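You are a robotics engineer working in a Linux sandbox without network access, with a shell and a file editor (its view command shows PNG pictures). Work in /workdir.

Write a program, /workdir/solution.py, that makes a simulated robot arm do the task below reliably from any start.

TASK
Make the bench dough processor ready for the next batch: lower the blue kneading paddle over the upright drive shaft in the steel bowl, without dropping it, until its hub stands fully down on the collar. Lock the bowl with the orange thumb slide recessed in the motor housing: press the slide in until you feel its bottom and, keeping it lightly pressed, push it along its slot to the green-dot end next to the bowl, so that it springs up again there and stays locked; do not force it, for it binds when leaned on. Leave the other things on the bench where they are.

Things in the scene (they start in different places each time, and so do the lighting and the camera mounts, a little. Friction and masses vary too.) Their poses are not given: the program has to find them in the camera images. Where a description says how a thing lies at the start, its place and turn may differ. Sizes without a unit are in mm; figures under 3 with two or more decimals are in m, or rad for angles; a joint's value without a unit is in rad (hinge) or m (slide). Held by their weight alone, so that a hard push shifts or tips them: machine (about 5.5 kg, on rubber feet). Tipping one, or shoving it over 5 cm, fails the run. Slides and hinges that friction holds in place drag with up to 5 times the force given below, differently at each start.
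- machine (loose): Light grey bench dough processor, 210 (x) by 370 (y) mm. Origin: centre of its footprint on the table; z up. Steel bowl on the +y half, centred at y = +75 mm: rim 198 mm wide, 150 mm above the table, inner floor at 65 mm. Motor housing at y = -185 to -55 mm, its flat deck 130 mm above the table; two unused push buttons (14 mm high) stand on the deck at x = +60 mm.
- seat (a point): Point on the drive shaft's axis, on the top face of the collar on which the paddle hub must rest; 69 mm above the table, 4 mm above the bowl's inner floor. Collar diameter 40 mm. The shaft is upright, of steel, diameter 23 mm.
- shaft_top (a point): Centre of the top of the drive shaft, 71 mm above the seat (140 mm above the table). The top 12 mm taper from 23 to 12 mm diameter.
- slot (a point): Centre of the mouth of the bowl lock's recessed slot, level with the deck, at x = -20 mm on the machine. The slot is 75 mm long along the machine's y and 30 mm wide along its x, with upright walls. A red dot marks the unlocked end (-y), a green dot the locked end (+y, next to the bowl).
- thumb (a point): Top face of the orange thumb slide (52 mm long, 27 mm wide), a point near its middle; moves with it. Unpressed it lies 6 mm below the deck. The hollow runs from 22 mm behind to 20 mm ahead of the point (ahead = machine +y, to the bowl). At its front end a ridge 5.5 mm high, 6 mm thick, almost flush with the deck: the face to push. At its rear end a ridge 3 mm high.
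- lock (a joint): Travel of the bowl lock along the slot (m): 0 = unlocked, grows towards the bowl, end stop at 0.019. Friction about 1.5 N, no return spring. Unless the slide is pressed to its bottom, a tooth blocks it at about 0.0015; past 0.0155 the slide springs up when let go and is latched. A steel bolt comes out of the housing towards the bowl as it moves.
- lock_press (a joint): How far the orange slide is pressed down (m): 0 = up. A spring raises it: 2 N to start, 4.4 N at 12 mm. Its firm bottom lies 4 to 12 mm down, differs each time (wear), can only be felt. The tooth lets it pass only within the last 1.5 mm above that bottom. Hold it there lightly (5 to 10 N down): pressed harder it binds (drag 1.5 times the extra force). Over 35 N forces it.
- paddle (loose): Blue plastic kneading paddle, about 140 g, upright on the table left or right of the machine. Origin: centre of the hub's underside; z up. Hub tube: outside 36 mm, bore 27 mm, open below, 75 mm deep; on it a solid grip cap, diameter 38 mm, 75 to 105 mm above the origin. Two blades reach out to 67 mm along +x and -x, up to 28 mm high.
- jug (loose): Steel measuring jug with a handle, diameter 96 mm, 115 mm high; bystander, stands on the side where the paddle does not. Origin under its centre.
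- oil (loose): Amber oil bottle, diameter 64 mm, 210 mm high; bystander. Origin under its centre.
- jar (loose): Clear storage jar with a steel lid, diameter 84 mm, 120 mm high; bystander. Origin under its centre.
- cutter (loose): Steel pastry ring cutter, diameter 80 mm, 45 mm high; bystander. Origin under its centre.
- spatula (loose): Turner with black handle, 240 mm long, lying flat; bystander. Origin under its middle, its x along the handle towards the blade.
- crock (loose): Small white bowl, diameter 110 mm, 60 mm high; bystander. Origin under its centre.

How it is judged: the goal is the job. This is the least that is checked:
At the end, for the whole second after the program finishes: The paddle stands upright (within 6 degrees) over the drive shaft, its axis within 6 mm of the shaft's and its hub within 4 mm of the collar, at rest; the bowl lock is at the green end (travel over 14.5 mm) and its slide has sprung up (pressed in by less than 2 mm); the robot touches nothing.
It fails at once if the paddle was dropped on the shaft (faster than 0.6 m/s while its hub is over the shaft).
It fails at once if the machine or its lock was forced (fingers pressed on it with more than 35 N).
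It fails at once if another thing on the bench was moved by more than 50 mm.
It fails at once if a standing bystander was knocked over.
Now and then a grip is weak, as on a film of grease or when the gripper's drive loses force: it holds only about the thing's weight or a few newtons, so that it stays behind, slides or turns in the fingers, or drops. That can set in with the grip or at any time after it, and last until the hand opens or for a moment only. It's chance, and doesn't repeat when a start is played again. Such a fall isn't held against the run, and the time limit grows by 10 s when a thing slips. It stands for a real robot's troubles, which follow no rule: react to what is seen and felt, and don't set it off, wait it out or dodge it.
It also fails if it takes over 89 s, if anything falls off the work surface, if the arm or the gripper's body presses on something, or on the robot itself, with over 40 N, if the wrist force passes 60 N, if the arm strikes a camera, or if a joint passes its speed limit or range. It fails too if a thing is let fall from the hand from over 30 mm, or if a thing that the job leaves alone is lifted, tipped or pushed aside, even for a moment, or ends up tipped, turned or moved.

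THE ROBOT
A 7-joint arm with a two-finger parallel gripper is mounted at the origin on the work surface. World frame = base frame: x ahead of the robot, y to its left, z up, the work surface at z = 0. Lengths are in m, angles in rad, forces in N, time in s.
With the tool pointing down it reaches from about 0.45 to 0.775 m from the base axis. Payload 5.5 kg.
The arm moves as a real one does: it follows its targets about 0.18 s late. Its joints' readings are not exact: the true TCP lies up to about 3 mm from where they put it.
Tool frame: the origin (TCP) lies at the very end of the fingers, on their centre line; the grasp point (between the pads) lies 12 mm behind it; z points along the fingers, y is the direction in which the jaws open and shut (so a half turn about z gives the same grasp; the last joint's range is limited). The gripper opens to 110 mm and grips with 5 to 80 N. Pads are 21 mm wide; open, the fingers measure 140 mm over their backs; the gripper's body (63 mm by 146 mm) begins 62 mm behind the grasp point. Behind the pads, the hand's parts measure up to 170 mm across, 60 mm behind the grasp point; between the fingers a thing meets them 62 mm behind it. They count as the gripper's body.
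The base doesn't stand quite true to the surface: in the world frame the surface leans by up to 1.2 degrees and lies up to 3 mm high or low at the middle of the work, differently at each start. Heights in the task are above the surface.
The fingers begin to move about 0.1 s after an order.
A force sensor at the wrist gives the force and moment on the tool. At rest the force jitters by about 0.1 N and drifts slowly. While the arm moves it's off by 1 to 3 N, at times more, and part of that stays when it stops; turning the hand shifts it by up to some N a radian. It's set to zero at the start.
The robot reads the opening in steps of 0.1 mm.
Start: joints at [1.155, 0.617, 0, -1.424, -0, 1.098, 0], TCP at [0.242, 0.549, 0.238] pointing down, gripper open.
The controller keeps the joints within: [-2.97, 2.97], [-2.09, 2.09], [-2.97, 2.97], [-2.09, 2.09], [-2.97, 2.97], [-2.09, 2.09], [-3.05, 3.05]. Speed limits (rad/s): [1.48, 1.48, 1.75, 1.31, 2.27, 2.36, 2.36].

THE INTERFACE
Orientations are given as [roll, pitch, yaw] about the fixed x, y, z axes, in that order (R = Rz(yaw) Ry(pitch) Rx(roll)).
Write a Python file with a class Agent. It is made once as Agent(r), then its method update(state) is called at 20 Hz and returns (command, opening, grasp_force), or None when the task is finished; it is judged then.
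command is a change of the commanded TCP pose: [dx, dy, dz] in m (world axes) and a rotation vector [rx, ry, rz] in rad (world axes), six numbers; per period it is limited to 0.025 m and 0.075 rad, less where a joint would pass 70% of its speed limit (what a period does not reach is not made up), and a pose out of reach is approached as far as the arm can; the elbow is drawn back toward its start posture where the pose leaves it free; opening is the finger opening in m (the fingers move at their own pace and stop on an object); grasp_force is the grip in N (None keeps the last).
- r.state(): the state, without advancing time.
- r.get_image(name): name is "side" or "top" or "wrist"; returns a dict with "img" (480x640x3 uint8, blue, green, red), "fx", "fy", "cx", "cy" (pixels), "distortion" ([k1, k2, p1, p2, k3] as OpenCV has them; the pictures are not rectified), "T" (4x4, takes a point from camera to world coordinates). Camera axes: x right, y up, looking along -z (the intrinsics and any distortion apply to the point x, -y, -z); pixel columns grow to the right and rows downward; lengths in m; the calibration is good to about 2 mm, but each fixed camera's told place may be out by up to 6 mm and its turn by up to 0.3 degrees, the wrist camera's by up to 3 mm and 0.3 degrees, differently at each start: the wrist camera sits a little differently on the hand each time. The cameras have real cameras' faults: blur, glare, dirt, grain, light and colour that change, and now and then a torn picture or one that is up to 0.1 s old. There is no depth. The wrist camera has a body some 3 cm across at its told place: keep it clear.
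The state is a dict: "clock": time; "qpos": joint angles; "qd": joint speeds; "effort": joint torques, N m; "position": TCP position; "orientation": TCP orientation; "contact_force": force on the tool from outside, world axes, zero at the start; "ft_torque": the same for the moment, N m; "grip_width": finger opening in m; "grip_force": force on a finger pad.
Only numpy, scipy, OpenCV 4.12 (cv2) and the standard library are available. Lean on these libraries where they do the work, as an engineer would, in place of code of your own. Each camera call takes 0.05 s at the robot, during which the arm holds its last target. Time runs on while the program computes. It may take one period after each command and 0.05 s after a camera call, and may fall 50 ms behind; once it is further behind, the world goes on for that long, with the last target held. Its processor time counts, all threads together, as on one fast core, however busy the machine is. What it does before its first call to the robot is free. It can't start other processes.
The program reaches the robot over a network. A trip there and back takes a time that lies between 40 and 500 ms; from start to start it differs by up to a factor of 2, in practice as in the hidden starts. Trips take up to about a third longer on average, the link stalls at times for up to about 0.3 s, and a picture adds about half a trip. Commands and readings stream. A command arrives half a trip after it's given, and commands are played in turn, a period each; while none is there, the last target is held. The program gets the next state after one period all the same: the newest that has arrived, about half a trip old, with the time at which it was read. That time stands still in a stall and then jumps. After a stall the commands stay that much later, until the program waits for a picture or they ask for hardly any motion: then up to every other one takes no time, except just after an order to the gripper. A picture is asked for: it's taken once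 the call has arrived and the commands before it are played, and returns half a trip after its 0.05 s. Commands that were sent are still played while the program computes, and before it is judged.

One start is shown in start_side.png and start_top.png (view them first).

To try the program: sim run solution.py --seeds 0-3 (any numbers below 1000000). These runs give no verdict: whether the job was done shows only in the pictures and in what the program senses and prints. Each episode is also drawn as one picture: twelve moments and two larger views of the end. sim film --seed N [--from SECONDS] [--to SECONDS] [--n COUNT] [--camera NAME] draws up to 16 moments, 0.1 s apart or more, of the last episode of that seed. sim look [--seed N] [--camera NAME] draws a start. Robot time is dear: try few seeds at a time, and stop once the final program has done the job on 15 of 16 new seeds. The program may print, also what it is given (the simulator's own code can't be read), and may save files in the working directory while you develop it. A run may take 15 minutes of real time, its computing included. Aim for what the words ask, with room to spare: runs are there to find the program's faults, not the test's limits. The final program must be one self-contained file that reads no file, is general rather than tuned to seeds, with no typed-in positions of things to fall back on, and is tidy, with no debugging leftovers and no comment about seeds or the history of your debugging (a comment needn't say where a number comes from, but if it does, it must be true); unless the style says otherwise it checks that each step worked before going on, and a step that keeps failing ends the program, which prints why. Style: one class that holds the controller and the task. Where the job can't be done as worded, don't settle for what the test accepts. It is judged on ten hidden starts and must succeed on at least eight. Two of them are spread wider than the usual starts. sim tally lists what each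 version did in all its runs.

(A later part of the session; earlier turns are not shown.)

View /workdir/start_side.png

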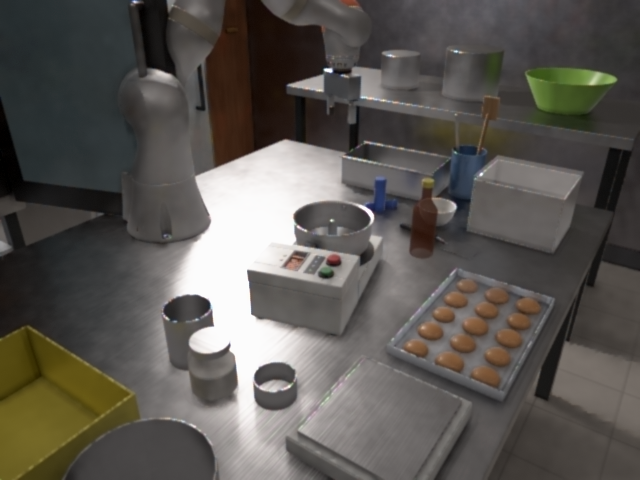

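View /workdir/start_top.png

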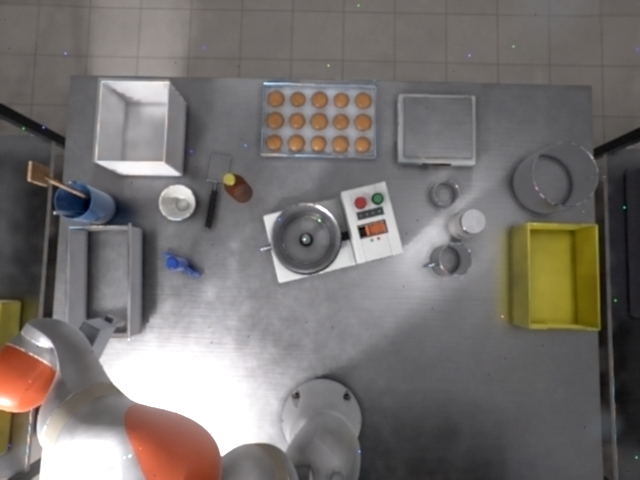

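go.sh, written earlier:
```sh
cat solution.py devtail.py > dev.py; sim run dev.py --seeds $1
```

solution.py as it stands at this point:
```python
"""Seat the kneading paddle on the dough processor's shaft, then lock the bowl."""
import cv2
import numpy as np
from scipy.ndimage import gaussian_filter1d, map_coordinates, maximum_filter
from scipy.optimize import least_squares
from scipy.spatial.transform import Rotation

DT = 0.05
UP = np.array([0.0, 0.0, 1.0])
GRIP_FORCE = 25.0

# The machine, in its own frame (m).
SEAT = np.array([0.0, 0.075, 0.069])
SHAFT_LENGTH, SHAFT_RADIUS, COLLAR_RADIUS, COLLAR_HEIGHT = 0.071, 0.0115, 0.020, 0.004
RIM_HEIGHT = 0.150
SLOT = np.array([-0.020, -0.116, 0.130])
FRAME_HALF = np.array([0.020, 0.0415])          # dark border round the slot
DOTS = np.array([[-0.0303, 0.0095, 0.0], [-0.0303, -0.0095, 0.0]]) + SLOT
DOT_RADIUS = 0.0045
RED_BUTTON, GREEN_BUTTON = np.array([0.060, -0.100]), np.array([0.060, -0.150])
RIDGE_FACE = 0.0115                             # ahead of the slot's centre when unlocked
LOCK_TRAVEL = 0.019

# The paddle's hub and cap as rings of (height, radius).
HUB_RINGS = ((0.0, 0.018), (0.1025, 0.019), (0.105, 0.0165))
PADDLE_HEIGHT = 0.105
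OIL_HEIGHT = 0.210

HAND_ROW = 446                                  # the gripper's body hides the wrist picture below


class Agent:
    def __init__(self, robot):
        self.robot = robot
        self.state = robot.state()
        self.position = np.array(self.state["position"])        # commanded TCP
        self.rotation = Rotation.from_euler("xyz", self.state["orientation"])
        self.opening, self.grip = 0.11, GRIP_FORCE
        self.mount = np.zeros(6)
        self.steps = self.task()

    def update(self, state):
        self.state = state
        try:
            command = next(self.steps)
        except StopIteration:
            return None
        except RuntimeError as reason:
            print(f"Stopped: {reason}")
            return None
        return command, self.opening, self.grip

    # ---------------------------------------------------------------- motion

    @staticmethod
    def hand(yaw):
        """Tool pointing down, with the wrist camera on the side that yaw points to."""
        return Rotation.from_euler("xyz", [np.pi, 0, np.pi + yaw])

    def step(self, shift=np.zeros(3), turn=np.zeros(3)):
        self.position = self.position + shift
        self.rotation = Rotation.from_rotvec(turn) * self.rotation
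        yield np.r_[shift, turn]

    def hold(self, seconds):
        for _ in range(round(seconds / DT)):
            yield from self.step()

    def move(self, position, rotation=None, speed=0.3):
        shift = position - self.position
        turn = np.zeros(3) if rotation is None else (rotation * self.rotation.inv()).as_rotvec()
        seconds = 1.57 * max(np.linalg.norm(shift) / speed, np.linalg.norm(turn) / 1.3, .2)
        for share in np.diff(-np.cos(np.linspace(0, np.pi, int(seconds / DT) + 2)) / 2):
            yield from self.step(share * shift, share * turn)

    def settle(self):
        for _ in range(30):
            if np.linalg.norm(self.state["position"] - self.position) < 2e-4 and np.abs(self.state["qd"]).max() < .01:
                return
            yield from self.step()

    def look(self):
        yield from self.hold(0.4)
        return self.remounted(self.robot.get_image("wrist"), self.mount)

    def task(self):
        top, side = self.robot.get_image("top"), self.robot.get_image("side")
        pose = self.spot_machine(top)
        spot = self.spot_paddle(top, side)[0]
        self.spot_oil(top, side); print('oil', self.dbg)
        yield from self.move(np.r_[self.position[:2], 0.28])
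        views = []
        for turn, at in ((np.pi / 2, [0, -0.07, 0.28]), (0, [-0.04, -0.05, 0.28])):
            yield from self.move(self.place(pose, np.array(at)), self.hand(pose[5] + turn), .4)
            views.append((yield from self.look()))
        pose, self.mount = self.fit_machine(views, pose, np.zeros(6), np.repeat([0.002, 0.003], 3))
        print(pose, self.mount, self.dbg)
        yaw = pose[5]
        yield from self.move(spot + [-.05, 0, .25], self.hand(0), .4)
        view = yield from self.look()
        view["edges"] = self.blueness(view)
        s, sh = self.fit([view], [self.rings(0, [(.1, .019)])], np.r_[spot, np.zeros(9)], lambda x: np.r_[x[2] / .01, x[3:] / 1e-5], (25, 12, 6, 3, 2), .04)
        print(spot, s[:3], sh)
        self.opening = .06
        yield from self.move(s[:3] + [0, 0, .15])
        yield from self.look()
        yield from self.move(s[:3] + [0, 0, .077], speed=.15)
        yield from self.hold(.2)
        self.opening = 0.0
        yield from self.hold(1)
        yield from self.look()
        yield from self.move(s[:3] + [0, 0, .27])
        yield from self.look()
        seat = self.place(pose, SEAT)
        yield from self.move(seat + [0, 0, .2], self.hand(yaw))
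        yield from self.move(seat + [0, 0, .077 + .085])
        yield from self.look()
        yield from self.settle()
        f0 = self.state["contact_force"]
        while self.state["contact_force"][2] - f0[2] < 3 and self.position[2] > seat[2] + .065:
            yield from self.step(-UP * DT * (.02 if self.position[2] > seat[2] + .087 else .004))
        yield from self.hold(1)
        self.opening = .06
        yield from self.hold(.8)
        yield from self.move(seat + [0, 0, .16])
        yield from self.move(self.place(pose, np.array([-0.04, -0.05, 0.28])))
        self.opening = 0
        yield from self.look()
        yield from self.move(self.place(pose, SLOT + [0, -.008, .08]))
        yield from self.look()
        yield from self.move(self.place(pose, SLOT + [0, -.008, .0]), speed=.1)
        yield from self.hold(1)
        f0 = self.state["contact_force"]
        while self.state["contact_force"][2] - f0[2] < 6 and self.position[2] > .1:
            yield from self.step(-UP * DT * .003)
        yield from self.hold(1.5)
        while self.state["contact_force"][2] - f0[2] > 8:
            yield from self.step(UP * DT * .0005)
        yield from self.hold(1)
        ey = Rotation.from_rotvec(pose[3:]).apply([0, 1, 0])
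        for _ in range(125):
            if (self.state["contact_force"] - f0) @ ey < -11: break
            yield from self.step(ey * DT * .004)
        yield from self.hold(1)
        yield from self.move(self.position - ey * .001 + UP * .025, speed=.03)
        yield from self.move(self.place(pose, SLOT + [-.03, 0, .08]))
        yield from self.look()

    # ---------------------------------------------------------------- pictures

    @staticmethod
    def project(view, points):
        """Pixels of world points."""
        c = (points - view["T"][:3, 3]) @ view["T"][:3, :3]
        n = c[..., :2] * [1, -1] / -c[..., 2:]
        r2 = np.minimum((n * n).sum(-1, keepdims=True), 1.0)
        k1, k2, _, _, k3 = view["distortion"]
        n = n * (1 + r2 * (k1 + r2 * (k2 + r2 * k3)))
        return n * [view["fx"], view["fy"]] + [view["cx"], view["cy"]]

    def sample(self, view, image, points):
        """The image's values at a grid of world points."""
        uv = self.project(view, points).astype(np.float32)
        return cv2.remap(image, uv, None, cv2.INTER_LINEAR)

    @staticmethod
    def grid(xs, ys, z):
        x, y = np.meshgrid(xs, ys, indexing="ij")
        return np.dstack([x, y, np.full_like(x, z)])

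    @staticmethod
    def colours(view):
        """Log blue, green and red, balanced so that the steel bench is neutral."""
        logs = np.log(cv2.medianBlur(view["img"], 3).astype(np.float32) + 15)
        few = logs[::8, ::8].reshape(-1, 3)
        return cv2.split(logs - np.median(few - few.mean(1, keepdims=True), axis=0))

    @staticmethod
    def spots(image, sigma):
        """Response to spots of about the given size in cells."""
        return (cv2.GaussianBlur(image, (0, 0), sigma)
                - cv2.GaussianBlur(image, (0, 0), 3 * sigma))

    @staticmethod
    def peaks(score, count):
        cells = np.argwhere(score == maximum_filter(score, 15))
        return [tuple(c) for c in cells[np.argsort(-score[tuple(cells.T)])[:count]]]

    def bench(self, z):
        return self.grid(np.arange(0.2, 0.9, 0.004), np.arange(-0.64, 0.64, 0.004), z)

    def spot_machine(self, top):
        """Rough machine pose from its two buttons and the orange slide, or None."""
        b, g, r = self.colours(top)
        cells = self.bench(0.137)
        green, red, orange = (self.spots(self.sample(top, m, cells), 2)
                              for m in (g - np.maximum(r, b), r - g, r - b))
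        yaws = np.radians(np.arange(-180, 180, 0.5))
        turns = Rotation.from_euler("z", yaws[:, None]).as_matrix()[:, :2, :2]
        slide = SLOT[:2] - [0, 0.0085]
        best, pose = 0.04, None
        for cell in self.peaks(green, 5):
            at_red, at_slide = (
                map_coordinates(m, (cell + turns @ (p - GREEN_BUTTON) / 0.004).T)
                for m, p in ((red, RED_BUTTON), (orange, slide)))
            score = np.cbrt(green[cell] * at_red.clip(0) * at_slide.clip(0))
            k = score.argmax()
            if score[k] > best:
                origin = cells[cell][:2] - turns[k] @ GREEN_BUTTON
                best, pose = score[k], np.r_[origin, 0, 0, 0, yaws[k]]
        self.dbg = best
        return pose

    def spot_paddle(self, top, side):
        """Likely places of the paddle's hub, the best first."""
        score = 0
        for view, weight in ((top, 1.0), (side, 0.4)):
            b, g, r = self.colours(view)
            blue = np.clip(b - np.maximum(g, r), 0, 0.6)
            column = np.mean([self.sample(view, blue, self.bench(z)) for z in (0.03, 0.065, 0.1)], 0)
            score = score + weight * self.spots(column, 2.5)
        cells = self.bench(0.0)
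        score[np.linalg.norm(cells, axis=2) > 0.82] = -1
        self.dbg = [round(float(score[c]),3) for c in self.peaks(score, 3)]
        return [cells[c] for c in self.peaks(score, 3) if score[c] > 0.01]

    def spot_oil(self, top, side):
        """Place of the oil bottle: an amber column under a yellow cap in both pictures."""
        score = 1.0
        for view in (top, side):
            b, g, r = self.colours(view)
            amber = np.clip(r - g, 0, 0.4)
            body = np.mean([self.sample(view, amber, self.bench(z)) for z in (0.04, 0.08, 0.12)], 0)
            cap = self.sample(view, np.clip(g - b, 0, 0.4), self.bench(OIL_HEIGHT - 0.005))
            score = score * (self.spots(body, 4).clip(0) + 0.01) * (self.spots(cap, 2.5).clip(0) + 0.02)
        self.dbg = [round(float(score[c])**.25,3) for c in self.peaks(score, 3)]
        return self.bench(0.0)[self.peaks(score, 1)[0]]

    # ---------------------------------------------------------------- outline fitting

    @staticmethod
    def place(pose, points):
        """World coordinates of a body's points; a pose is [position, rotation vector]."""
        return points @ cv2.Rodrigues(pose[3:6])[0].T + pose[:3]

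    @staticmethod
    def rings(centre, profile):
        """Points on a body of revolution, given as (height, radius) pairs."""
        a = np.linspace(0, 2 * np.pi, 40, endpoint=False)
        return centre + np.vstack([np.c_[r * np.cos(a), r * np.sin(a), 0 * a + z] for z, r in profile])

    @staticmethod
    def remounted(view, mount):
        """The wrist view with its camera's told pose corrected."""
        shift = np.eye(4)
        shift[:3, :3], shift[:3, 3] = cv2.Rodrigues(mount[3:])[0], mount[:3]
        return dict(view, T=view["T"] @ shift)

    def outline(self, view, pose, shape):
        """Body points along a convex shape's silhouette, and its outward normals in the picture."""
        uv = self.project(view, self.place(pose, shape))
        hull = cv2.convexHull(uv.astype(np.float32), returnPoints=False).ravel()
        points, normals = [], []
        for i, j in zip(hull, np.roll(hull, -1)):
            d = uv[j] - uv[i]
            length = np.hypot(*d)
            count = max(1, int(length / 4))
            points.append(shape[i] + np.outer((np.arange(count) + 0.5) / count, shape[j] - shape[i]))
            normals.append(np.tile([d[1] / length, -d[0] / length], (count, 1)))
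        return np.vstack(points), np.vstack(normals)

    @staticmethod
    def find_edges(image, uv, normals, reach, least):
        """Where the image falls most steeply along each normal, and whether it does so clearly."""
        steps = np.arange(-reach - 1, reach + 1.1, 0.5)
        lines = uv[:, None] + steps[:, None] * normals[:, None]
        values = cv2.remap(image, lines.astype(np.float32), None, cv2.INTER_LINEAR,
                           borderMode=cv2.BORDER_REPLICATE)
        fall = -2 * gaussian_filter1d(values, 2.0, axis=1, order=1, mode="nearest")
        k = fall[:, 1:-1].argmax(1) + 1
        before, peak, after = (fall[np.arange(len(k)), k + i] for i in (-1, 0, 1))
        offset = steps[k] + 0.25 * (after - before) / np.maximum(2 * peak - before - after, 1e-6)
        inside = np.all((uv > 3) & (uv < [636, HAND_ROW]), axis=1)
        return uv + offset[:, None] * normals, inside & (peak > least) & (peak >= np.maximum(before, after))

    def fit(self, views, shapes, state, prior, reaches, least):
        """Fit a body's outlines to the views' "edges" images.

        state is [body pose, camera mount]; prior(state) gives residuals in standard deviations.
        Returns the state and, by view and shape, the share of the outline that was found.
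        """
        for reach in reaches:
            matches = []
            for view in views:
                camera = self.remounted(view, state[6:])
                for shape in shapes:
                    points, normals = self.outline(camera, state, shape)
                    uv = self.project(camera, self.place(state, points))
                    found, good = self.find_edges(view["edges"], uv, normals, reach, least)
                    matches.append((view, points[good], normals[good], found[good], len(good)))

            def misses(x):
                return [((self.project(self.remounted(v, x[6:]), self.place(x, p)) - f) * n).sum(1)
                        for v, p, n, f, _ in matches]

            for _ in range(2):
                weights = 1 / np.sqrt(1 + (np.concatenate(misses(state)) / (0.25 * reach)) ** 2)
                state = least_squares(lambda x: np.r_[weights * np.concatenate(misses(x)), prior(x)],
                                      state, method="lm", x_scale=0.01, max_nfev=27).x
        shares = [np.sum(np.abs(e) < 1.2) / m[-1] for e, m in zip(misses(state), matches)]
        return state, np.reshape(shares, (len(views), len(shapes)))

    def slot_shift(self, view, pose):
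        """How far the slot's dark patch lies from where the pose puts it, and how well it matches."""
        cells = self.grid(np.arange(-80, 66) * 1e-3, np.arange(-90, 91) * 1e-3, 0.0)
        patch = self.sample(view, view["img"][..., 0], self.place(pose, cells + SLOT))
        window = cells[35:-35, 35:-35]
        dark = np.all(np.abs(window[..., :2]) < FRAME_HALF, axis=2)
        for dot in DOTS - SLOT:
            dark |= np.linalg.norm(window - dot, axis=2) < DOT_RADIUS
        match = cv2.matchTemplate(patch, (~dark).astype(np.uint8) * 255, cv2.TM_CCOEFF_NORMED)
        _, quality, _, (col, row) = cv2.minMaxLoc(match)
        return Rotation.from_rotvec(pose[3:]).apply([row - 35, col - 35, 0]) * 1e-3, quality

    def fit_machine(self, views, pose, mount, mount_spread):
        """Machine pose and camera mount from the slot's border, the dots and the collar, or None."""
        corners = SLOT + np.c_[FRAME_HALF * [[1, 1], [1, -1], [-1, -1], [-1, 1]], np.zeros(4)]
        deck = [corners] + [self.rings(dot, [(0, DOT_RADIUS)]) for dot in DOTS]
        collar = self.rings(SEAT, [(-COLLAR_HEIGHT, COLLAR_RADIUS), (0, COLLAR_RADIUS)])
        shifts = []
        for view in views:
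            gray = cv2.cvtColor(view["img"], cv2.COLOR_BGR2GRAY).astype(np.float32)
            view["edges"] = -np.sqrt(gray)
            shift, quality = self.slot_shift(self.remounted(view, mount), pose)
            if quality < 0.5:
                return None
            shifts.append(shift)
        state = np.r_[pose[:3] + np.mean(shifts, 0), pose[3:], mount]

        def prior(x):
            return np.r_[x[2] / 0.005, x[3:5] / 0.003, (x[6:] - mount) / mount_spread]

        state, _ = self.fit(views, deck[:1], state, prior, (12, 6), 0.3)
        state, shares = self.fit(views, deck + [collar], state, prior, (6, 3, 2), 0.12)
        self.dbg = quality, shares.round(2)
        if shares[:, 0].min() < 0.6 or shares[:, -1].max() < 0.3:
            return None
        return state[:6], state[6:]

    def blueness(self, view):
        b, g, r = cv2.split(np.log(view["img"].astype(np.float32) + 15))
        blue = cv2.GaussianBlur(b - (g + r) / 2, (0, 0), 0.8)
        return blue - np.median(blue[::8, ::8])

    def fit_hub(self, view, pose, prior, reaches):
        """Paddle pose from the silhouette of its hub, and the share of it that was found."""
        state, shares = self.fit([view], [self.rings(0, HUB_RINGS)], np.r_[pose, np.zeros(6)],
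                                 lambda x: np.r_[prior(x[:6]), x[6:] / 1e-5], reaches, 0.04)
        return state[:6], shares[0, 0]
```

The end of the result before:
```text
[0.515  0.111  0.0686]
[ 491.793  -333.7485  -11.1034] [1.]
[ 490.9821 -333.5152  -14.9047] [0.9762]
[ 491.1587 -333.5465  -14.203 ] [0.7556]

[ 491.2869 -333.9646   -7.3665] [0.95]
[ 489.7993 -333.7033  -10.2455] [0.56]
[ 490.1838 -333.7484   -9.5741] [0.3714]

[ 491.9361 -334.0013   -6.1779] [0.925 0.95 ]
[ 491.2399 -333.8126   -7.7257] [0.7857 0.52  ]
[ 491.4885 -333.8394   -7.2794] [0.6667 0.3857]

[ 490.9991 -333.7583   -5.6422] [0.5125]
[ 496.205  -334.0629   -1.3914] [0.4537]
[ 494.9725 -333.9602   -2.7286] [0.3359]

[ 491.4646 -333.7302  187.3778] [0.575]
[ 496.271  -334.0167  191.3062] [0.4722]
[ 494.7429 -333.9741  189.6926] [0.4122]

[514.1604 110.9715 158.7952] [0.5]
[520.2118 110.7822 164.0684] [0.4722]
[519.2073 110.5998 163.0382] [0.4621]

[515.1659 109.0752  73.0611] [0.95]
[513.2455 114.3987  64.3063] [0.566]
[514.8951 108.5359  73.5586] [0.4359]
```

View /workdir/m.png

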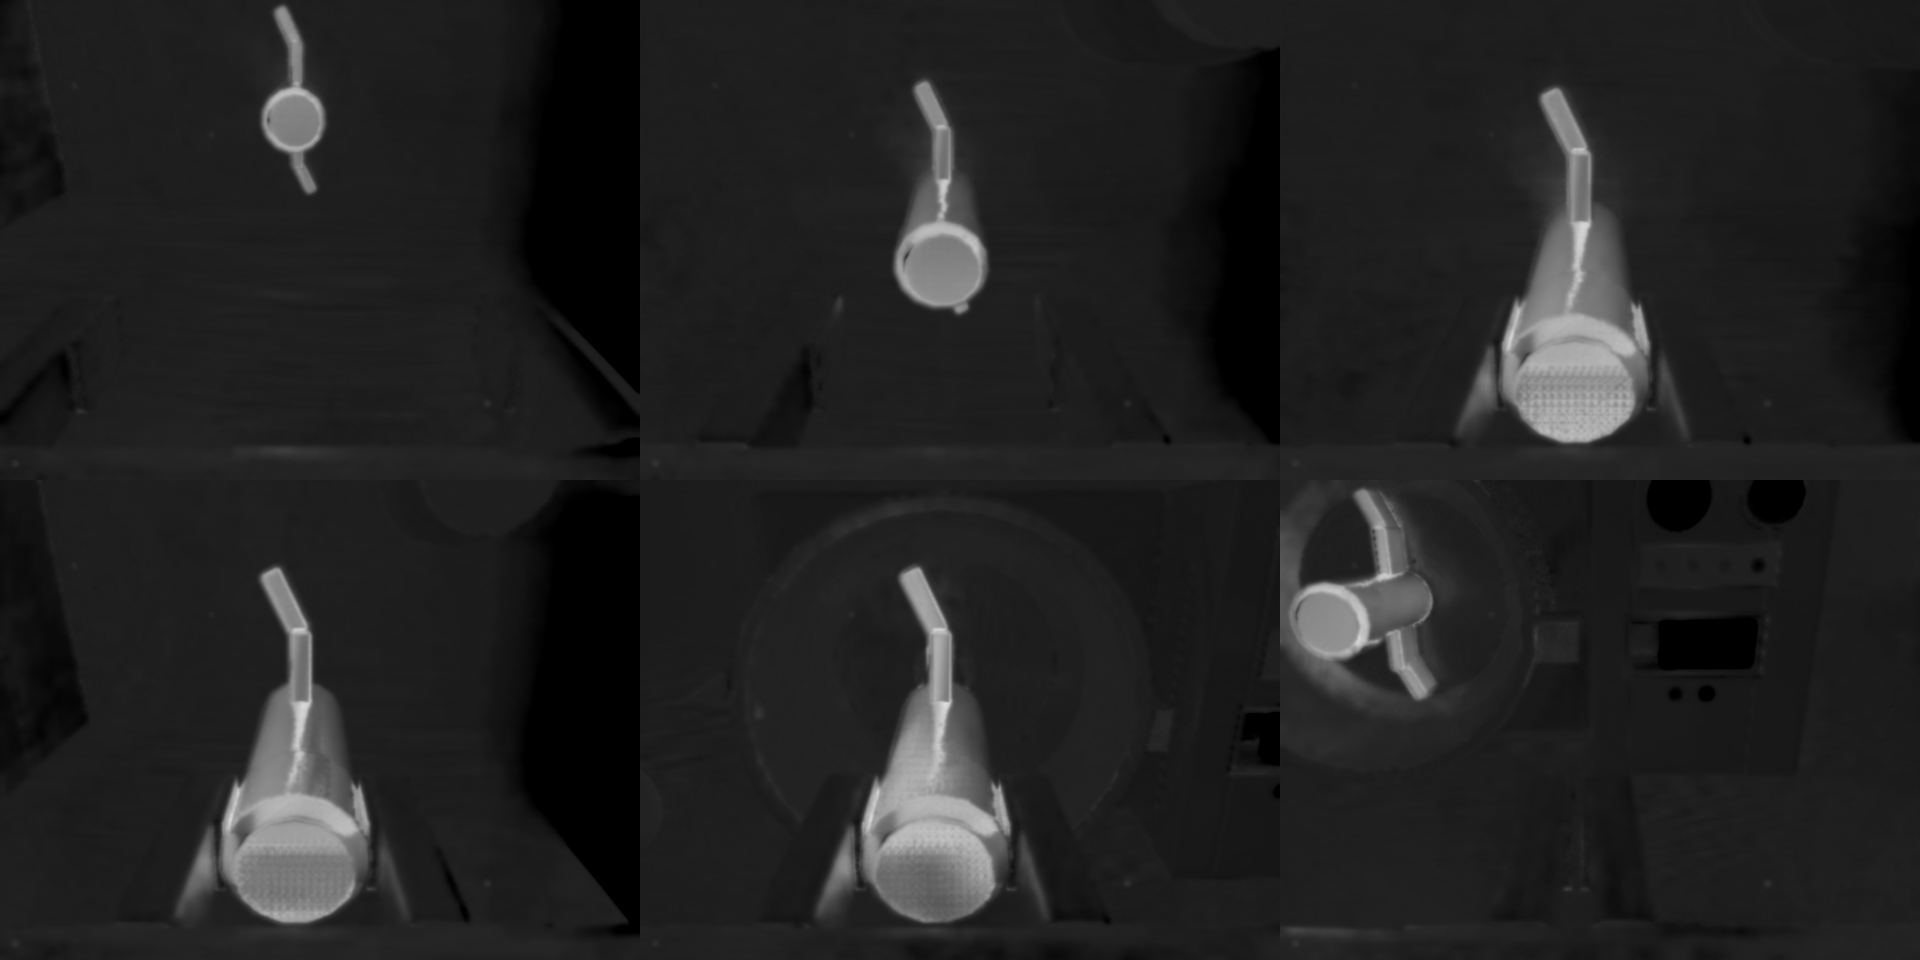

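```bash
cd /workdir; cp solution.py v0.py; python3 - <<'E'
s=open('solution.py').read()
vis=s[s.index('    # ---------------------------------------------------------------- pictures'):s.index('    def fit_machine')]
import re
vis=re.sub(r' *self\.dbg = .*\n','',vis)
head='''"""Seat the kneading paddle on the dough processor's shaft, then lock the bowl.

The fixed cameras give rough places. The wrist camera gives exact ones, and corrects its own
mount from two views of the machine with the hand turned. Contacts are stiff and readings come
late, so near a contact the target is never let run far ahead of the last position read.
"""
import cv2
import numpy as np
from scipy.ndimage import gaussian_filter1d, map_coordinates, maximum_filter, uniform_filter1d
from scipy.optimize import least_squares
from scipy.spatial.transform import Rotation

DT = 0.05
UP = np.array([0.0, 0.0, 1.0])
TRIES = 3

# The machine, in its own frame (m).
SEAT = np.array([0.0, 0.075, 0.069])
SHAFT_LENGTH, TAPER_LENGTH = 0.071, 0.012
COLLAR_RADIUS, COLLAR_HEIGHT = 0.020, 0.004
RIM_RADIUS, RIM_HEIGHT = 0.099, 0.150
RED_BUTTON, GREEN_BUTTON = np.array([0.060, -0.100]), np.array([0.060, -0.150])
SLOT = np.array([-0.020, -0.116, 0.130])
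FRAME_HALF = np.array([0.020, 0.0415])          # dark border round the slot
DOTS = SLOT + [[-0.0303, 0.0095, 0.0], [-0.0303, -0.0095, 0.0]]
DOT_RADIUS = 0.0045
RIDGE_FACE, SLIDE_FRONT = 0.0115, 0.0175        # ahead of the slot's centre when unlocked
SLIDE_DEPTH, LOCK_TRAVEL, LATCHED = 0.006, 0.019, 0.0165

# The paddle and the one bystander that is taller than the bowl (m).
CAP_RADIUS, SHOULDER = 0.019, 0.100             # the cap's chamfer begins at the shoulder
GRIP_HEIGHT = 0.075                             # fingertips above the hub's underside
BLADE_REACH = 0.067
OIL_RADIUS, OIL_HEIGHT = 0.032, 0.210

# The hand.
TRAVEL_HEIGHT = 0.26
FINGERS_HALF = 0.015                            # half the thickness of the shut fingers
CAMERA_OFFSET = 0.078                           # from the tool's axis
HAND_ROW = 446                                  # the gripper's body hides the wrist picture below
WRIST_RANGE = 2.6                               # largest hand yaw from the arm's own bearing
OPEN, AJAR = 0.110, 0.058
FIRM_GRIP, LIGHT_GRIP = 30.0, 5.0

# Forces on the slide (N): its spring alone gives at most 4.4.
TOUCH_FORCE, BOTTOM_FORCE, HOLD_FORCE, PUSH_LIMIT = 1.2, 5.6, 7.0, 13.0


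class Agent:
    def __init__(self, robot):
        self.robot = robot
        self.state = robot.state()
        self.position = np.array(self.state["position"])        # the commanded pose
        self.rotation = Rotation.from_euler("xyz", self.state["orientation"])
        self.yaw = self.wrap(self.state["orientation"][2] + np.pi)
        self.opening, self.grip = OPEN, FIRM_GRIP
        self.force_zero = np.zeros(3)
        self.mount = np.zeros(6)                                # correction of the wrist camera
        self.machine = self.oil = None
        self.steps = self.task()

    def update(self, state):
        self.state = state
        try:
            return next(self.steps), self.opening, self.grip
        except StopIteration:
            return None

    # ---------------------------------------------------------------- the task

    def task(self):
        try:
            spots = yield from self.survey()
            yield from self.measure_machine()
            yield from self.fit_paddle_on_shaft(spots)
            yield from self.lock_bowl()
            print("Done: the paddle is seated and the bowl is locked.")
        except RuntimeError as reason:
            print(f"Stopped: {reason}")

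    def survey(self):
        """Find everything roughly; returns the likely places of the paddle."""
        for _ in range(TRIES):
            top, side = self.robot.get_image("top"), self.robot.get_image("side")
            self.machine, spots = self.spot_machine(top), self.spot_paddle(top, side)
            self.oil = self.spot_oil(top, side)
            if self.machine is not None and spots:
                return spots
            yield from self.hold(0.3)
        raise RuntimeError("the fixed cameras do not show the machine and the paddle")

    def measure_machine(self):
        """Measure the machine, and the wrist camera's mount, from two sides."""
        yield from self.move((self.above(self.position, TRAVEL_HEIGHT), self.yaw))
        spread = np.r_[0.02, 0.02, 0.006, 0.01, 0.01, 0.1, [0.002] * 3, [0.003] * 3]
        for attempt in range(TRIES):
            views = []
            for turn, point in ((np.pi / 2, [0.0, -0.02, 0.28]), (0.0, [-0.04, -0.03, 0.28])):
                point = self.on_machine(np.add(point, [0.01 * attempt, 0, 0]))
                yield from self.move((point, self.machine[5] + turn))
                views.append((yield from self.look()))
            if self.fit_machine(views, spread, with_collar=True):
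                return
        raise RuntimeError("the wrist camera does not show the slot and the shaft's collar")

    def fit_paddle_on_shaft(self, spots):
        for _ in range(TRIES + 1):
            base = yield from self.find_paddle(spots)
            spots = [base]
            if not (yield from self.pick(base)):
                continue
            if not (yield from self.insert(base)):
                continue
            if (yield from self.paddle_seated()):
                return
        raise RuntimeError("the paddle could not be seated on the shaft")

    def find_paddle(self, spots):
        """Hover over the paddle, jaws along its blades; returns the centre of the hub's underside."""
        self.opening = AJAR
        for spot in spots * 2:
            yaw = self.reachable_yaw(self.yaw, spot)
            point = self.above(spot, TRAVEL_HEIGHT) - (CAMERA_OFFSET - 0.03) * self.heading(yaw)
            yield from self.move((self.above(self.position, max(self.position[2], TRAVEL_HEIGHT)), self.yaw),
                                 (point, yaw))
            first = yield from self.look()
            sighting = self.sight_paddle(first, spot)
            if sighting is None:
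                continue
            base, blades = sighting
            yaw = self.grasp_yaw(base, blades)
            yield from self.move((self.above(base, TRAVEL_HEIGHT), yaw), (base + 0.17 * UP, yaw))
            base, share = self.fit_cap([first, (yield from self.look())], base)
            self.note('cap', base, share, 'yaw', yaw, blades)
            if share > 0.5:
                return base
        raise RuntimeError("the wrist camera does not show the paddle standing upright")

    def grasp_yaw(self, base, blades):
        """Jaws along the blades, where the bench is free, unless the hand would meet something tall."""
        bearing = np.arctan2(base[1], base[0])
        yaws = bearing + np.linspace(-WRIST_RANGE, WRIST_RANGE, 105)
        cost = np.abs(np.cos(yaws - blades)) + 0.15 * np.abs(yaws - self.yaw)
        body, camera = (-0.032, 0.032, 0.085), (0.0, CAMERA_OFFSET + 0.02, 0.025)
        for centre, radius, parts in ((self.oil, OIL_RADIUS, (body, camera)),
                                      (self.on_machine(SEAT), RIM_RADIUS, (body,))):
            dx, dy, _ = centre - base
            ahead = dx * np.cos(yaws) + dy * np.sin(yaws)
            aside = np.abs(dy * np.cos(yaws) - dx * np.sin(yaws))
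            for back, front, half in parts:
                gap = np.hypot(ahead - ahead.clip(back, front), (aside - half).clip(0)) - radius
                cost += 100 * (0.04 - gap).clip(0)
        return yaws[cost.argmin()]

    def pick(self, base):
        """Grip the cap and lift it a little; if it does not come along, set it down and let go."""
        grasp = base + GRIP_HEIGHT * UP
        yield from self.move((base + 0.125 * UP, self.yaw), (grasp, self.yaw), speed=0.15)
        yield from self.hold(0.2)
        self.opening, self.grip = 0.0, FIRM_GRIP
        yield from self.hold(0.6)
        yield from self.move((grasp + 0.015 * UP, self.yaw), speed=0.06)
        slid = self.slid_in_hand((yield from self.look()))
        self.note('lifted', slid)
        if slid is not None and slid < 0.004:
            return True
        print("The paddle did not come along; gripping it again.")
        yield from self.set_down(base, slid)
        return False

    def set_down(self, base, slid):
        if slid is not None:
            yield from self.move((base + (GRIP_HEIGHT + slid + 0.004) * UP, self.yaw), speed=0.2)
        yield from self.release()

    def release(self):
        self.opening = AJAR
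        yield from self.hold(0.5)

    def holding(self):
        return self.state["grip_width"] > 1.7 * CAP_RADIUS

    def on_shaft(self, height, slid):
        """TCP that holds the hub's underside this high over the seat."""
        grasp = self.on_machine(SEAT + GRIP_HEIGHT * UP)
        return grasp + (height + slid) * UP

    def insert(self, base):
        """Carry the paddle over the bowl and lower it down the shaft; returns whether it went on."""
        hover = self.on_shaft(SHAFT_LENGTH + 0.035, 0.0)
        way = np.linspace(base, hover, 30)[:, :2]
        near_oil = np.linalg.norm(way - self.oil[:2], axis=1).min() < BLADE_REACH + OIL_RADIUS + 0.03
        height = GRIP_HEIGHT + (OIL_HEIGHT if near_oil else RIM_HEIGHT) + 0.04
        yaw = self.reachable_yaw(self.yaw, hover)
        yield from self.move((self.above(base, height), self.yaw))
        yield from self.move((self.above(hover, height), yaw), (hover, yaw))
        slid = self.slid_in_hand((yield from self.look()))
        self.note('over shaft', slid)
        if slid is None:
            raise RuntimeError("lost the paddle")
        yield from self.move((self.on_shaft(SHAFT_LENGTH + 0.003, slid), yaw), speed=0.1)
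        yield from self.tare()
        seat = self.on_shaft(0.0, slid)[2]
        for height, lead in ((SHAFT_LENGTH - TAPER_LENGTH - 0.002, 0.003), (0.012, 0.012)):
            if (yield from self.feel_down(seat + height, lead, 8.0, self.give_way)):
                raise RuntimeError("blocked")
        self.grip = LIGHT_GRIP                  # now the cap slides in the fingers before force builds up
        felt = yield from self.feel_down(seat - 0.007, 0.002, 3.0, self.give_way)
        self.note('seat', felt, self.state["position"][2] - seat, self.force())
        yield from self.release()
        return True

    def give_way(self):
        """Sideways step that yields to the shaft."""
        side = self.force() * [1, 1, 0]
        size = np.linalg.norm(side)
        return side * max(0.0, 1 - 1.5 / max(size, 1e-6)) * 2e-4 * DT

    def paddle_seated(self):
        """Look at the machine again: does the cap stand where a seated paddle's must?"""
        point = self.on_machine([-0.04, -0.02, 0.28])
        yield from self.move((self.above(self.position, 0.22), self.yaw), (point, self.machine[5]))
        for _ in range(TRIES):
            view = yield from self.look()
            self.fit_machine([view], np.r_[0.003, 0.003, [1e-5] * 3, 0.005, [1e-5] * 6], with_collar=False)
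            seat = self.on_machine(SEAT + SHOULDER * UP) - SHOULDER * UP
            base, share = self.fit_cap([view], seat, np.array([3e-4, 3e-4, 0.01]))
            self.note('seated', base - seat, share)
            if share > 0.5 and np.linalg.norm(base - seat) < 0.007:
                return True
        return False

    def lock_bowl(self):
        self.opening, self.grip = 0.0, FIRM_GRIP
        travel = 0.0
        for _ in range(TRIES):
            sprung = yield from self.work_slide(travel)
            travel = yield from self.read_travel()
            self.note('lock', sprung, travel)
            if sprung and travel > LATCHED:
                return
            print("The lock has not latched; working the slide again.")
        raise RuntimeError("the bowl lock does not latch at the green end")

    def work_slide(self, travel):
        """Press the slide to its bottom and push it to the end; returns whether it sprang up."""
        ahead = self.on_machine([0, 1, 0]) - self.on_machine([0, 0, 0])
        ridge = self.on_machine(SLOT + [0, RIDGE_FACE - FINGERS_HALF, 0])
        start = ridge + (travel - 0.003) * ahead
        yield from self.move((start + 0.06 * UP, self.machine[5]))
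        yield from self.move((start + 0.001 * UP, self.machine[5]), speed=0.12)
        yield from self.tare()

        top = start[2] - SLIDE_DEPTH
        yield from self.feel_down(top - 0.003, 0.0014, TOUCH_FORCE)
        touch = self.state["position"][2]
        self.note('touch', touch - top)
        if not (yield from self.feel_down(top - 0.019, 0.0007, BOTTOM_FORCE)):
            yield from self.move((start + 0.02 * UP, self.yaw), speed=0.05)
            return False
        self.note('bottom', self.state["position"][2] - touch)
        yield from self.step((self.state["position"][2] - 0.00025 - self.position[2]) * UP)
        yield from self.hold(0.6)

        while True:
            gone = (self.state["position"] - ridge) @ ahead
            if gone > LOCK_TRAVEL + 0.002 or -self.force() @ ahead > PUSH_LIMIT:
                break
            lead = 0.0025 if travel + 0.002 < gone < LOCK_TRAVEL - 0.002 else 0.0013
            lead += np.clip(-self.force() @ ahead, 0, PUSH_LIMIT) * 4e-5
            room = lead - (self.position - self.state["position"]) @ ahead
            relief = np.clip(self.force()[2] - HOLD_FORCE, -3, 10) * 3e-5 * DT
            yield from self.step(np.clip(room, 0, lead * 0.15) * ahead + relief * UP)
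        self.note('pushed', gone, self.force())
        yield from self.step(((self.state["position"] - self.position) @ ahead - 0.0008) * ahead)
        yield from self.hold(0.2)

        yield from self.move((self.above(self.position, min(touch, top + 0.003) - 0.0015), self.yaw), speed=0.03)
        yield from self.settle()
        self.note('sprung', self.force())
        sprung = self.force()[2] > 0.8
        yield from self.move((self.position + 0.02 * UP, self.yaw), speed=0.1)
        return sprung

    def read_travel(self):
        """Travel of the lock, from the front edge of the orange slide."""
        yield from self.move((self.on_machine(SLOT + [-0.05, 0.02, 0.09]), self.machine[5]))
        along = np.arange(0.0, 0.045, 0.00025)
        cells = self.on_machine(SLOT + self.grid(np.linspace(-0.008, 0.008, 17), along, -0.001))
        for _ in range(TRIES):
            view = self.remounted((yield from self.look()), self.mount)
            b, _, r = cv2.split(self.sample(view, view["img"], cells).astype(float))
            orange = np.median(r - b, axis=0)
            if orange.max() > 30:
                return along[orange > 0.5 * orange.max()].max() - SLIDE_FRONT
        raise RuntimeError("the wrist camera does not show the slide")

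    def note(self, *a):
        print('%.1f' % self.state["clock"], *[np.round(x, 4) if x is not None and not isinstance(x, (str, bool, np.bool_)) else x for x in a])

    # ---------------------------------------------------------------- motion

    @staticmethod
    def wrap(angle):
        return (angle + np.pi) % (2 * np.pi) - np.pi

    @staticmethod
    def above(point, height):
        return np.r_[point[:2], height]

    @staticmethod
    def heading(yaw):
        return np.array([np.cos(yaw), np.sin(yaw), 0.0])

    @staticmethod
    def reachable_yaw(yaw, point):
        bearing = np.arctan2(point[1], point[0])
        return np.clip(yaw, bearing - WRIST_RANGE, bearing + WRIST_RANGE)

    def on_machine(self, points):
        return self.place(self.machine, np.asarray(points, float))

    def force(self):
        return self.state["contact_force"] - self.force_zero

    def step(self, shift=(0.0, 0.0, 0.0), yaw=None):
        """One period. The tool points down, and yaw is the side on which the wrist camera sits."""
        self.yaw = self.yaw if yaw is None else yaw
        rotation = Rotation.from_euler("xyz", [np.pi, 0, np.pi + self.yaw])
        turn = (rotation * self.rotation.inv()).as_rotvec()
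        self.position, self.rotation = self.position + shift, rotation
        yield np.r_[shift, turn]

    def hold(self, seconds):
        for _ in range(round(seconds / DT)):
            yield from self.step()

    def move(self, *goals, speed=0.3):
        """Move through (position, yaw) goals with smoothed starts, corners and stops."""
        poses = np.array([np.r_[p, yaw] for p, yaw in ((self.position, self.yaw), *goals)])
        legs = np.diff(poses, axis=0)
        seconds = np.maximum(np.linalg.norm(legs[:, :3], axis=1) / speed, np.abs(legs[:, 3]) / 1.0)
        times = np.r_[0, np.cumsum(seconds + 1e-6)]
        ticks = np.arange(-3 * DT, times[-1] + 4 * DT, DT)
        path = np.column_stack([np.interp(ticks, times, column) for column in poses.T])
        for pose in uniform_filter1d(path, 7, axis=0, mode="nearest")[1:]:
            yield from self.step(pose[:3] - self.position, pose[3])

    def settle(self):
        """Wait until the readings show the arm at its target."""
        for _ in range(40):
            if np.linalg.norm(self.state["position"] - self.position) < 5e-4:
                return
            yield from self.step()

    def tare(self):
        yield from self.settle()
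        readings = []
        for _ in range(5):
            yield from self.step()
            readings.append(self.state["contact_force"])
        self.force_zero = np.mean(readings[1:], axis=0)

    def feel_down(self, height, lead, limit, sideways=None):
        """Lower the TCP, its target at most lead below its reading; returns whether limit was felt."""
        for _ in range(round(25 / DT)):
            if self.force()[2] > limit:
                return True
            if self.position[2] <= height and self.state["position"][2] < height + lead:
                return False
            room = self.position[2] - max(self.state["position"][2] - lead, height - 1e-5)
            yield from self.step(-np.clip(room, 0, lead * 0.15) * UP + (sideways() if sideways else 0))
        raise RuntimeError("the arm does not follow its target")

    def look(self):
        yield from self.hold(0.4)
        return self.robot.get_image("wrist")

'''
tail='''    def fit_machine(self, views, spread, with_collar):
        """Update the machine's pose and the camera's mount, each within its spread; returns success."""
        corners = SLOT + np.c_[FRAME_HALF * [[1, 1], [1, -1], [-1, -1], [-1, 1]], np.zeros(4)]
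        shapes = [corners] + [self.rings(dot, DOT_RADIUS, [0]) for dot in DOTS]
        if with_collar:
            shapes.append(self.rings(SEAT, COLLAR_RADIUS, [-COLLAR_HEIGHT, 0]))
        shifts, qualities = zip(*(self.slot_shift(self.remounted(v, self.mount)) for v in views))
        if min(qualities) < 0.45:
            return False
        views = [dict(v, edges=-np.sqrt(v["img"].mean(2, dtype=np.float32))) for v in views]
        prior = np.r_[self.machine, self.mount]
        state = prior + np.r_[np.mean(shifts, 0), np.zeros(9)]
        state, _ = self.fit(views, shapes[:1], state, prior, spread, (12, 6), 0.3)
        state, shares = self.fit(views, shapes, state, prior, spread, (6, 3, 2), 0.12)
        self.note('machine', state, qualities, shares.ravel())
        if shares[:, 0].min() < 0.55 or shares[:, -1].max() < 0.25:
            return False
        self.machine, self.mount = state[:6], state[6:]
        return True

    @staticmethod
    def blueness(view):
        b, g, r = cv2.split(np.log(view["img"].astype(np.float32) + 15))
        blue = cv2.GaussianBlur(b - (g + r) / 2, (0, 0), 0.8)
        return blue - np.median(blue[::8, ::8])

    def fit_cap(self, views, base, spread=np.full(3, 0.02)):
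        """Base of the upright paddle from its cap's shoulder, and the share of that which was found."""
        views = [dict(view, edges=self.blueness(view)) for view in views]
        prior = np.r_[base, np.zeros(3), self.mount]
        state, shares = self.fit(views, [self.rings(0, CAP_RADIUS, [SHOULDER])], prior, prior,
                                 np.r_[spread, [1e-5] * 9], (12, 6, 3, 2), 0.04)
        return state[:3], shares.min()

    def sight_paddle(self, view, spot):
        """Base and blade direction of a paddle standing near the spot, or None."""
        span = np.arange(-0.1, 0.1, 0.001)
        cells = spot + self.grid(span, span, SHOULDER)
        camera = self.remounted(view, self.mount)
        blue = self.sample(camera, self.blueness(view), cells)
        mask = (blue > max(0.15, 0.45 * np.percentile(blue, 99))).astype(np.uint8)
        depth = cv2.distanceTransform(mask, cv2.DIST_L2, 5)
        cell = np.unravel_index(depth.argmax(), depth.shape)
        base, share = self.fit_cap([view], cells[cell] - SHOULDER * UP, np.array([0.02, 0.02, 0.003]))
        self.note('sight', spot, base, share, depth.max())
        if not 12 < depth.max() < 26 or share < 0.5:
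            return None
        angles = np.radians(np.arange(0, 360, 3))
        rays = np.stack([self.heading(a) for a in angles])
        fan = base + 0.02 * UP + rays[:, None] * np.linspace(0.035, 0.06, 10)[:, None]
        seen = self.sample(camera, self.blueness(view), fan).mean(1)
        both = gaussian_filter1d(seen[:60] + seen[60:], 2, mode="wrap")
        return base, angles[both.argmax()]

    def slid_in_hand(self, view):
        """How far the paddle hangs below where it was gripped, or None if it is not in the hand."""
        slides = np.arange(-0.006, 0.032, 0.0005)
        arc = np.stack([self.heading(self.yaw + np.pi + a) for a in np.linspace(-0.7, 0.7, 15)])
        centres = self.position + np.outer(SHOULDER - GRIP_HEIGHT - slides, UP)
        camera, blue = self.remounted(view, self.mount), self.blueness(view)
        inside, outside = (self.sample(camera, blue, centres[:, None] + (CAP_RADIUS + d) * arc)
                           for d in (-0.0007, 0.0007))
        contrast = (inside - outside).mean(1)
        self.note('hand', contrast.max(), self.state['grip_width'], self.state['grip_force'])
        return slides[contrast.argmax()] if self.holding() and contrast.max() > 0.12 else None
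'''
vis=vis.replace('''    def rings(centre, profile):
        """Points on a body of revolution, given as (height, radius) pairs."""
        a = np.linspace(0, 2 * np.pi, 40, endpoint=False)
        return centre + np.vstack([np.c_[r * np.cos(a), r * np.sin(a), 0 * a + z] for z, r in profile])''','''    def rings(centre, radius, heights):
        a = np.linspace(0, 2 * np.pi, 40, endpoint=False)
        return centre + np.vstack([np.c_[radius * np.cos(a), radius * np.sin(a), 0 * a + z] for z in heights])''')
vis=vis.replace("def fit(self, views, shapes, state, prior, reaches, least):","def fit(self, views, shapes, state, prior, spread, reaches, least):")
vis=vis.replace("state is [body pose, camera mount]; prior(state) gives residuals in standard deviations.","state is [body pose, camera mount], expected to lie within spread of prior.")
vis=vis.replace('''                state = least_squares(lambda x: np.r_[weights * np.concatenate(misses(x)), prior(x)],
                                      state, method="lm", x_scale=0.01, max_nfev=27).x''','''                state = least_squares(
                    lambda x: np.r_[weights * np.concatenate(misses(x)), (x - prior) / spread],
                    state, method="lm", x_scale=0.01, max_nfev=27).x''')
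vis=vis.replace("def slot_shift(self, view, pose):","def slot_shift(self, view):").replace("self.place(pose, cells + SLOT)","self.on_machine(cells + SLOT)").replace("Rotation.from_rotvec(pose[3:]).apply([row","Rotation.from_rotvec(self.machine[3:]).apply([row").replace("from where the pose puts it","from where it is expected")
open('solution.py','w').write(head+vis+tail)
E
sh go.sh 20-21
```

```text
seed 20: ran (57.74 s, 0.47 s of it while the program computed)
  peaks (forces smoothed over 0.04 s; joint_speed as a share of its limit): {'wrist_N': 17.66, 'joint_speed': 0.5}
  printed:
    6.8 machine [ 0.5381  0.0294  0.0026 -0.009  -0.0075  0.0139  0.0004  0.0004 -0.0002  0.0011 -0.0007 -0.0002] [0.9034 0.9161] [1.     1.     1.     0.7857 1.     1.     1.     0.7857]
    9.7 sight [0.36 0.42 0.  ] [ 0.358   0.4244 -0.0083] 0.925 18.1783
    12.1 cap [ 0.3577  0.4247 -0.0059] 0.6 yaw -0.78 0.7854
    15.3 hand 0.3886 0.0375 30.0003
    15.3 lifted -0.001
    18.8 hand 0.4599 0.0375 30.0002
    18.8 over shaft -0.0015
    28.9 seat True 0.0001 [-0.8849  0.0105  6.5453]
    31.2 machine [ 0.5382  0.0291  0.0026 -0.009  -0.0075  0.0143  0.0004  0.0004 -0.0002  0.0011 -0.0007 -0.0002] [0.9318] [1. 1. 1.]
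    31.2 seated [-0.0001  0.0001 -0.0002] 0.875
    37.3 touch 0.0001
    44.4 bottom -0.009
    52.9 pushed 0.0202 [  0.0931 -13.2045   6.1143]
    54.2 sprung [ 0.0663 -0.3893  2.1771]
    55.8 lock True 0.0183
    Done: the paddle is seated and the bowl is locked.
    saved data/r17954_3526.pkl
seed 21: ran (56.28 s, 0.37 s of it while the program computed)
  peaks (forces smoothed over 0.04 s; joint_speed as a share of its limit): {'wrist_N': 19.26, 'joint_speed': 0.46}
  printed:
    6.5 machine [ 0.5773  0.0876  0.0024 -0.0113  0.0082 -0.2433  0.0001 -0.0005 -0.0004 -0.0005  0.0012  0.0004] [0.905  0.8963] [1.     1.     1.     0.875  1.     1.     1.     0.7381]
    9.1 sight [0.556 0.444 0.   ] [ 0.5487  0.4346 -0.0047] 0.95 18.1783
    13.3 cap [ 0.5495  0.4347 -0.0011] 0.9 yaw 2.4699 1.2566
    16.4 hand 0.5764 0.0374 29.9584
    16.4 lifted -0.0005
    19.9 hand 0.4074 0.0374 30.0
    19.9 over shaft 0.001
    28.9 seat True 0.0019 [ 0.2821 -0.0693  3.132 ]
    33.0 machine [ 0.5775  0.0876  0.0024 -0.0113  0.0082 -0.2455  0.0001 -0.0005 -0.0004 -0.0005  0.0012  0.0004] [0.9178] [1. 1. 1.]
    33.0 seated [0.0002 0.0001 0.0051] 0.775
    38.6 touch 0.0003
    44.2 bottom -0.008
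    51.7 pushed 0.0201 [ -3.861  -13.6026   7.2145]
    52.9 sprung [ 0.1971 -1.2621  2.109 ]
    54.5 lock True 0.0185
    Done: the paddle is seated and the bowl is locked.
    saved data/r17955_944.pkl
seed 20 drawn, picture: /workdir/pics/film_6_20.png
seed 21 drawn, picture: /workdir/pics/film_6_21.png
2 run
```

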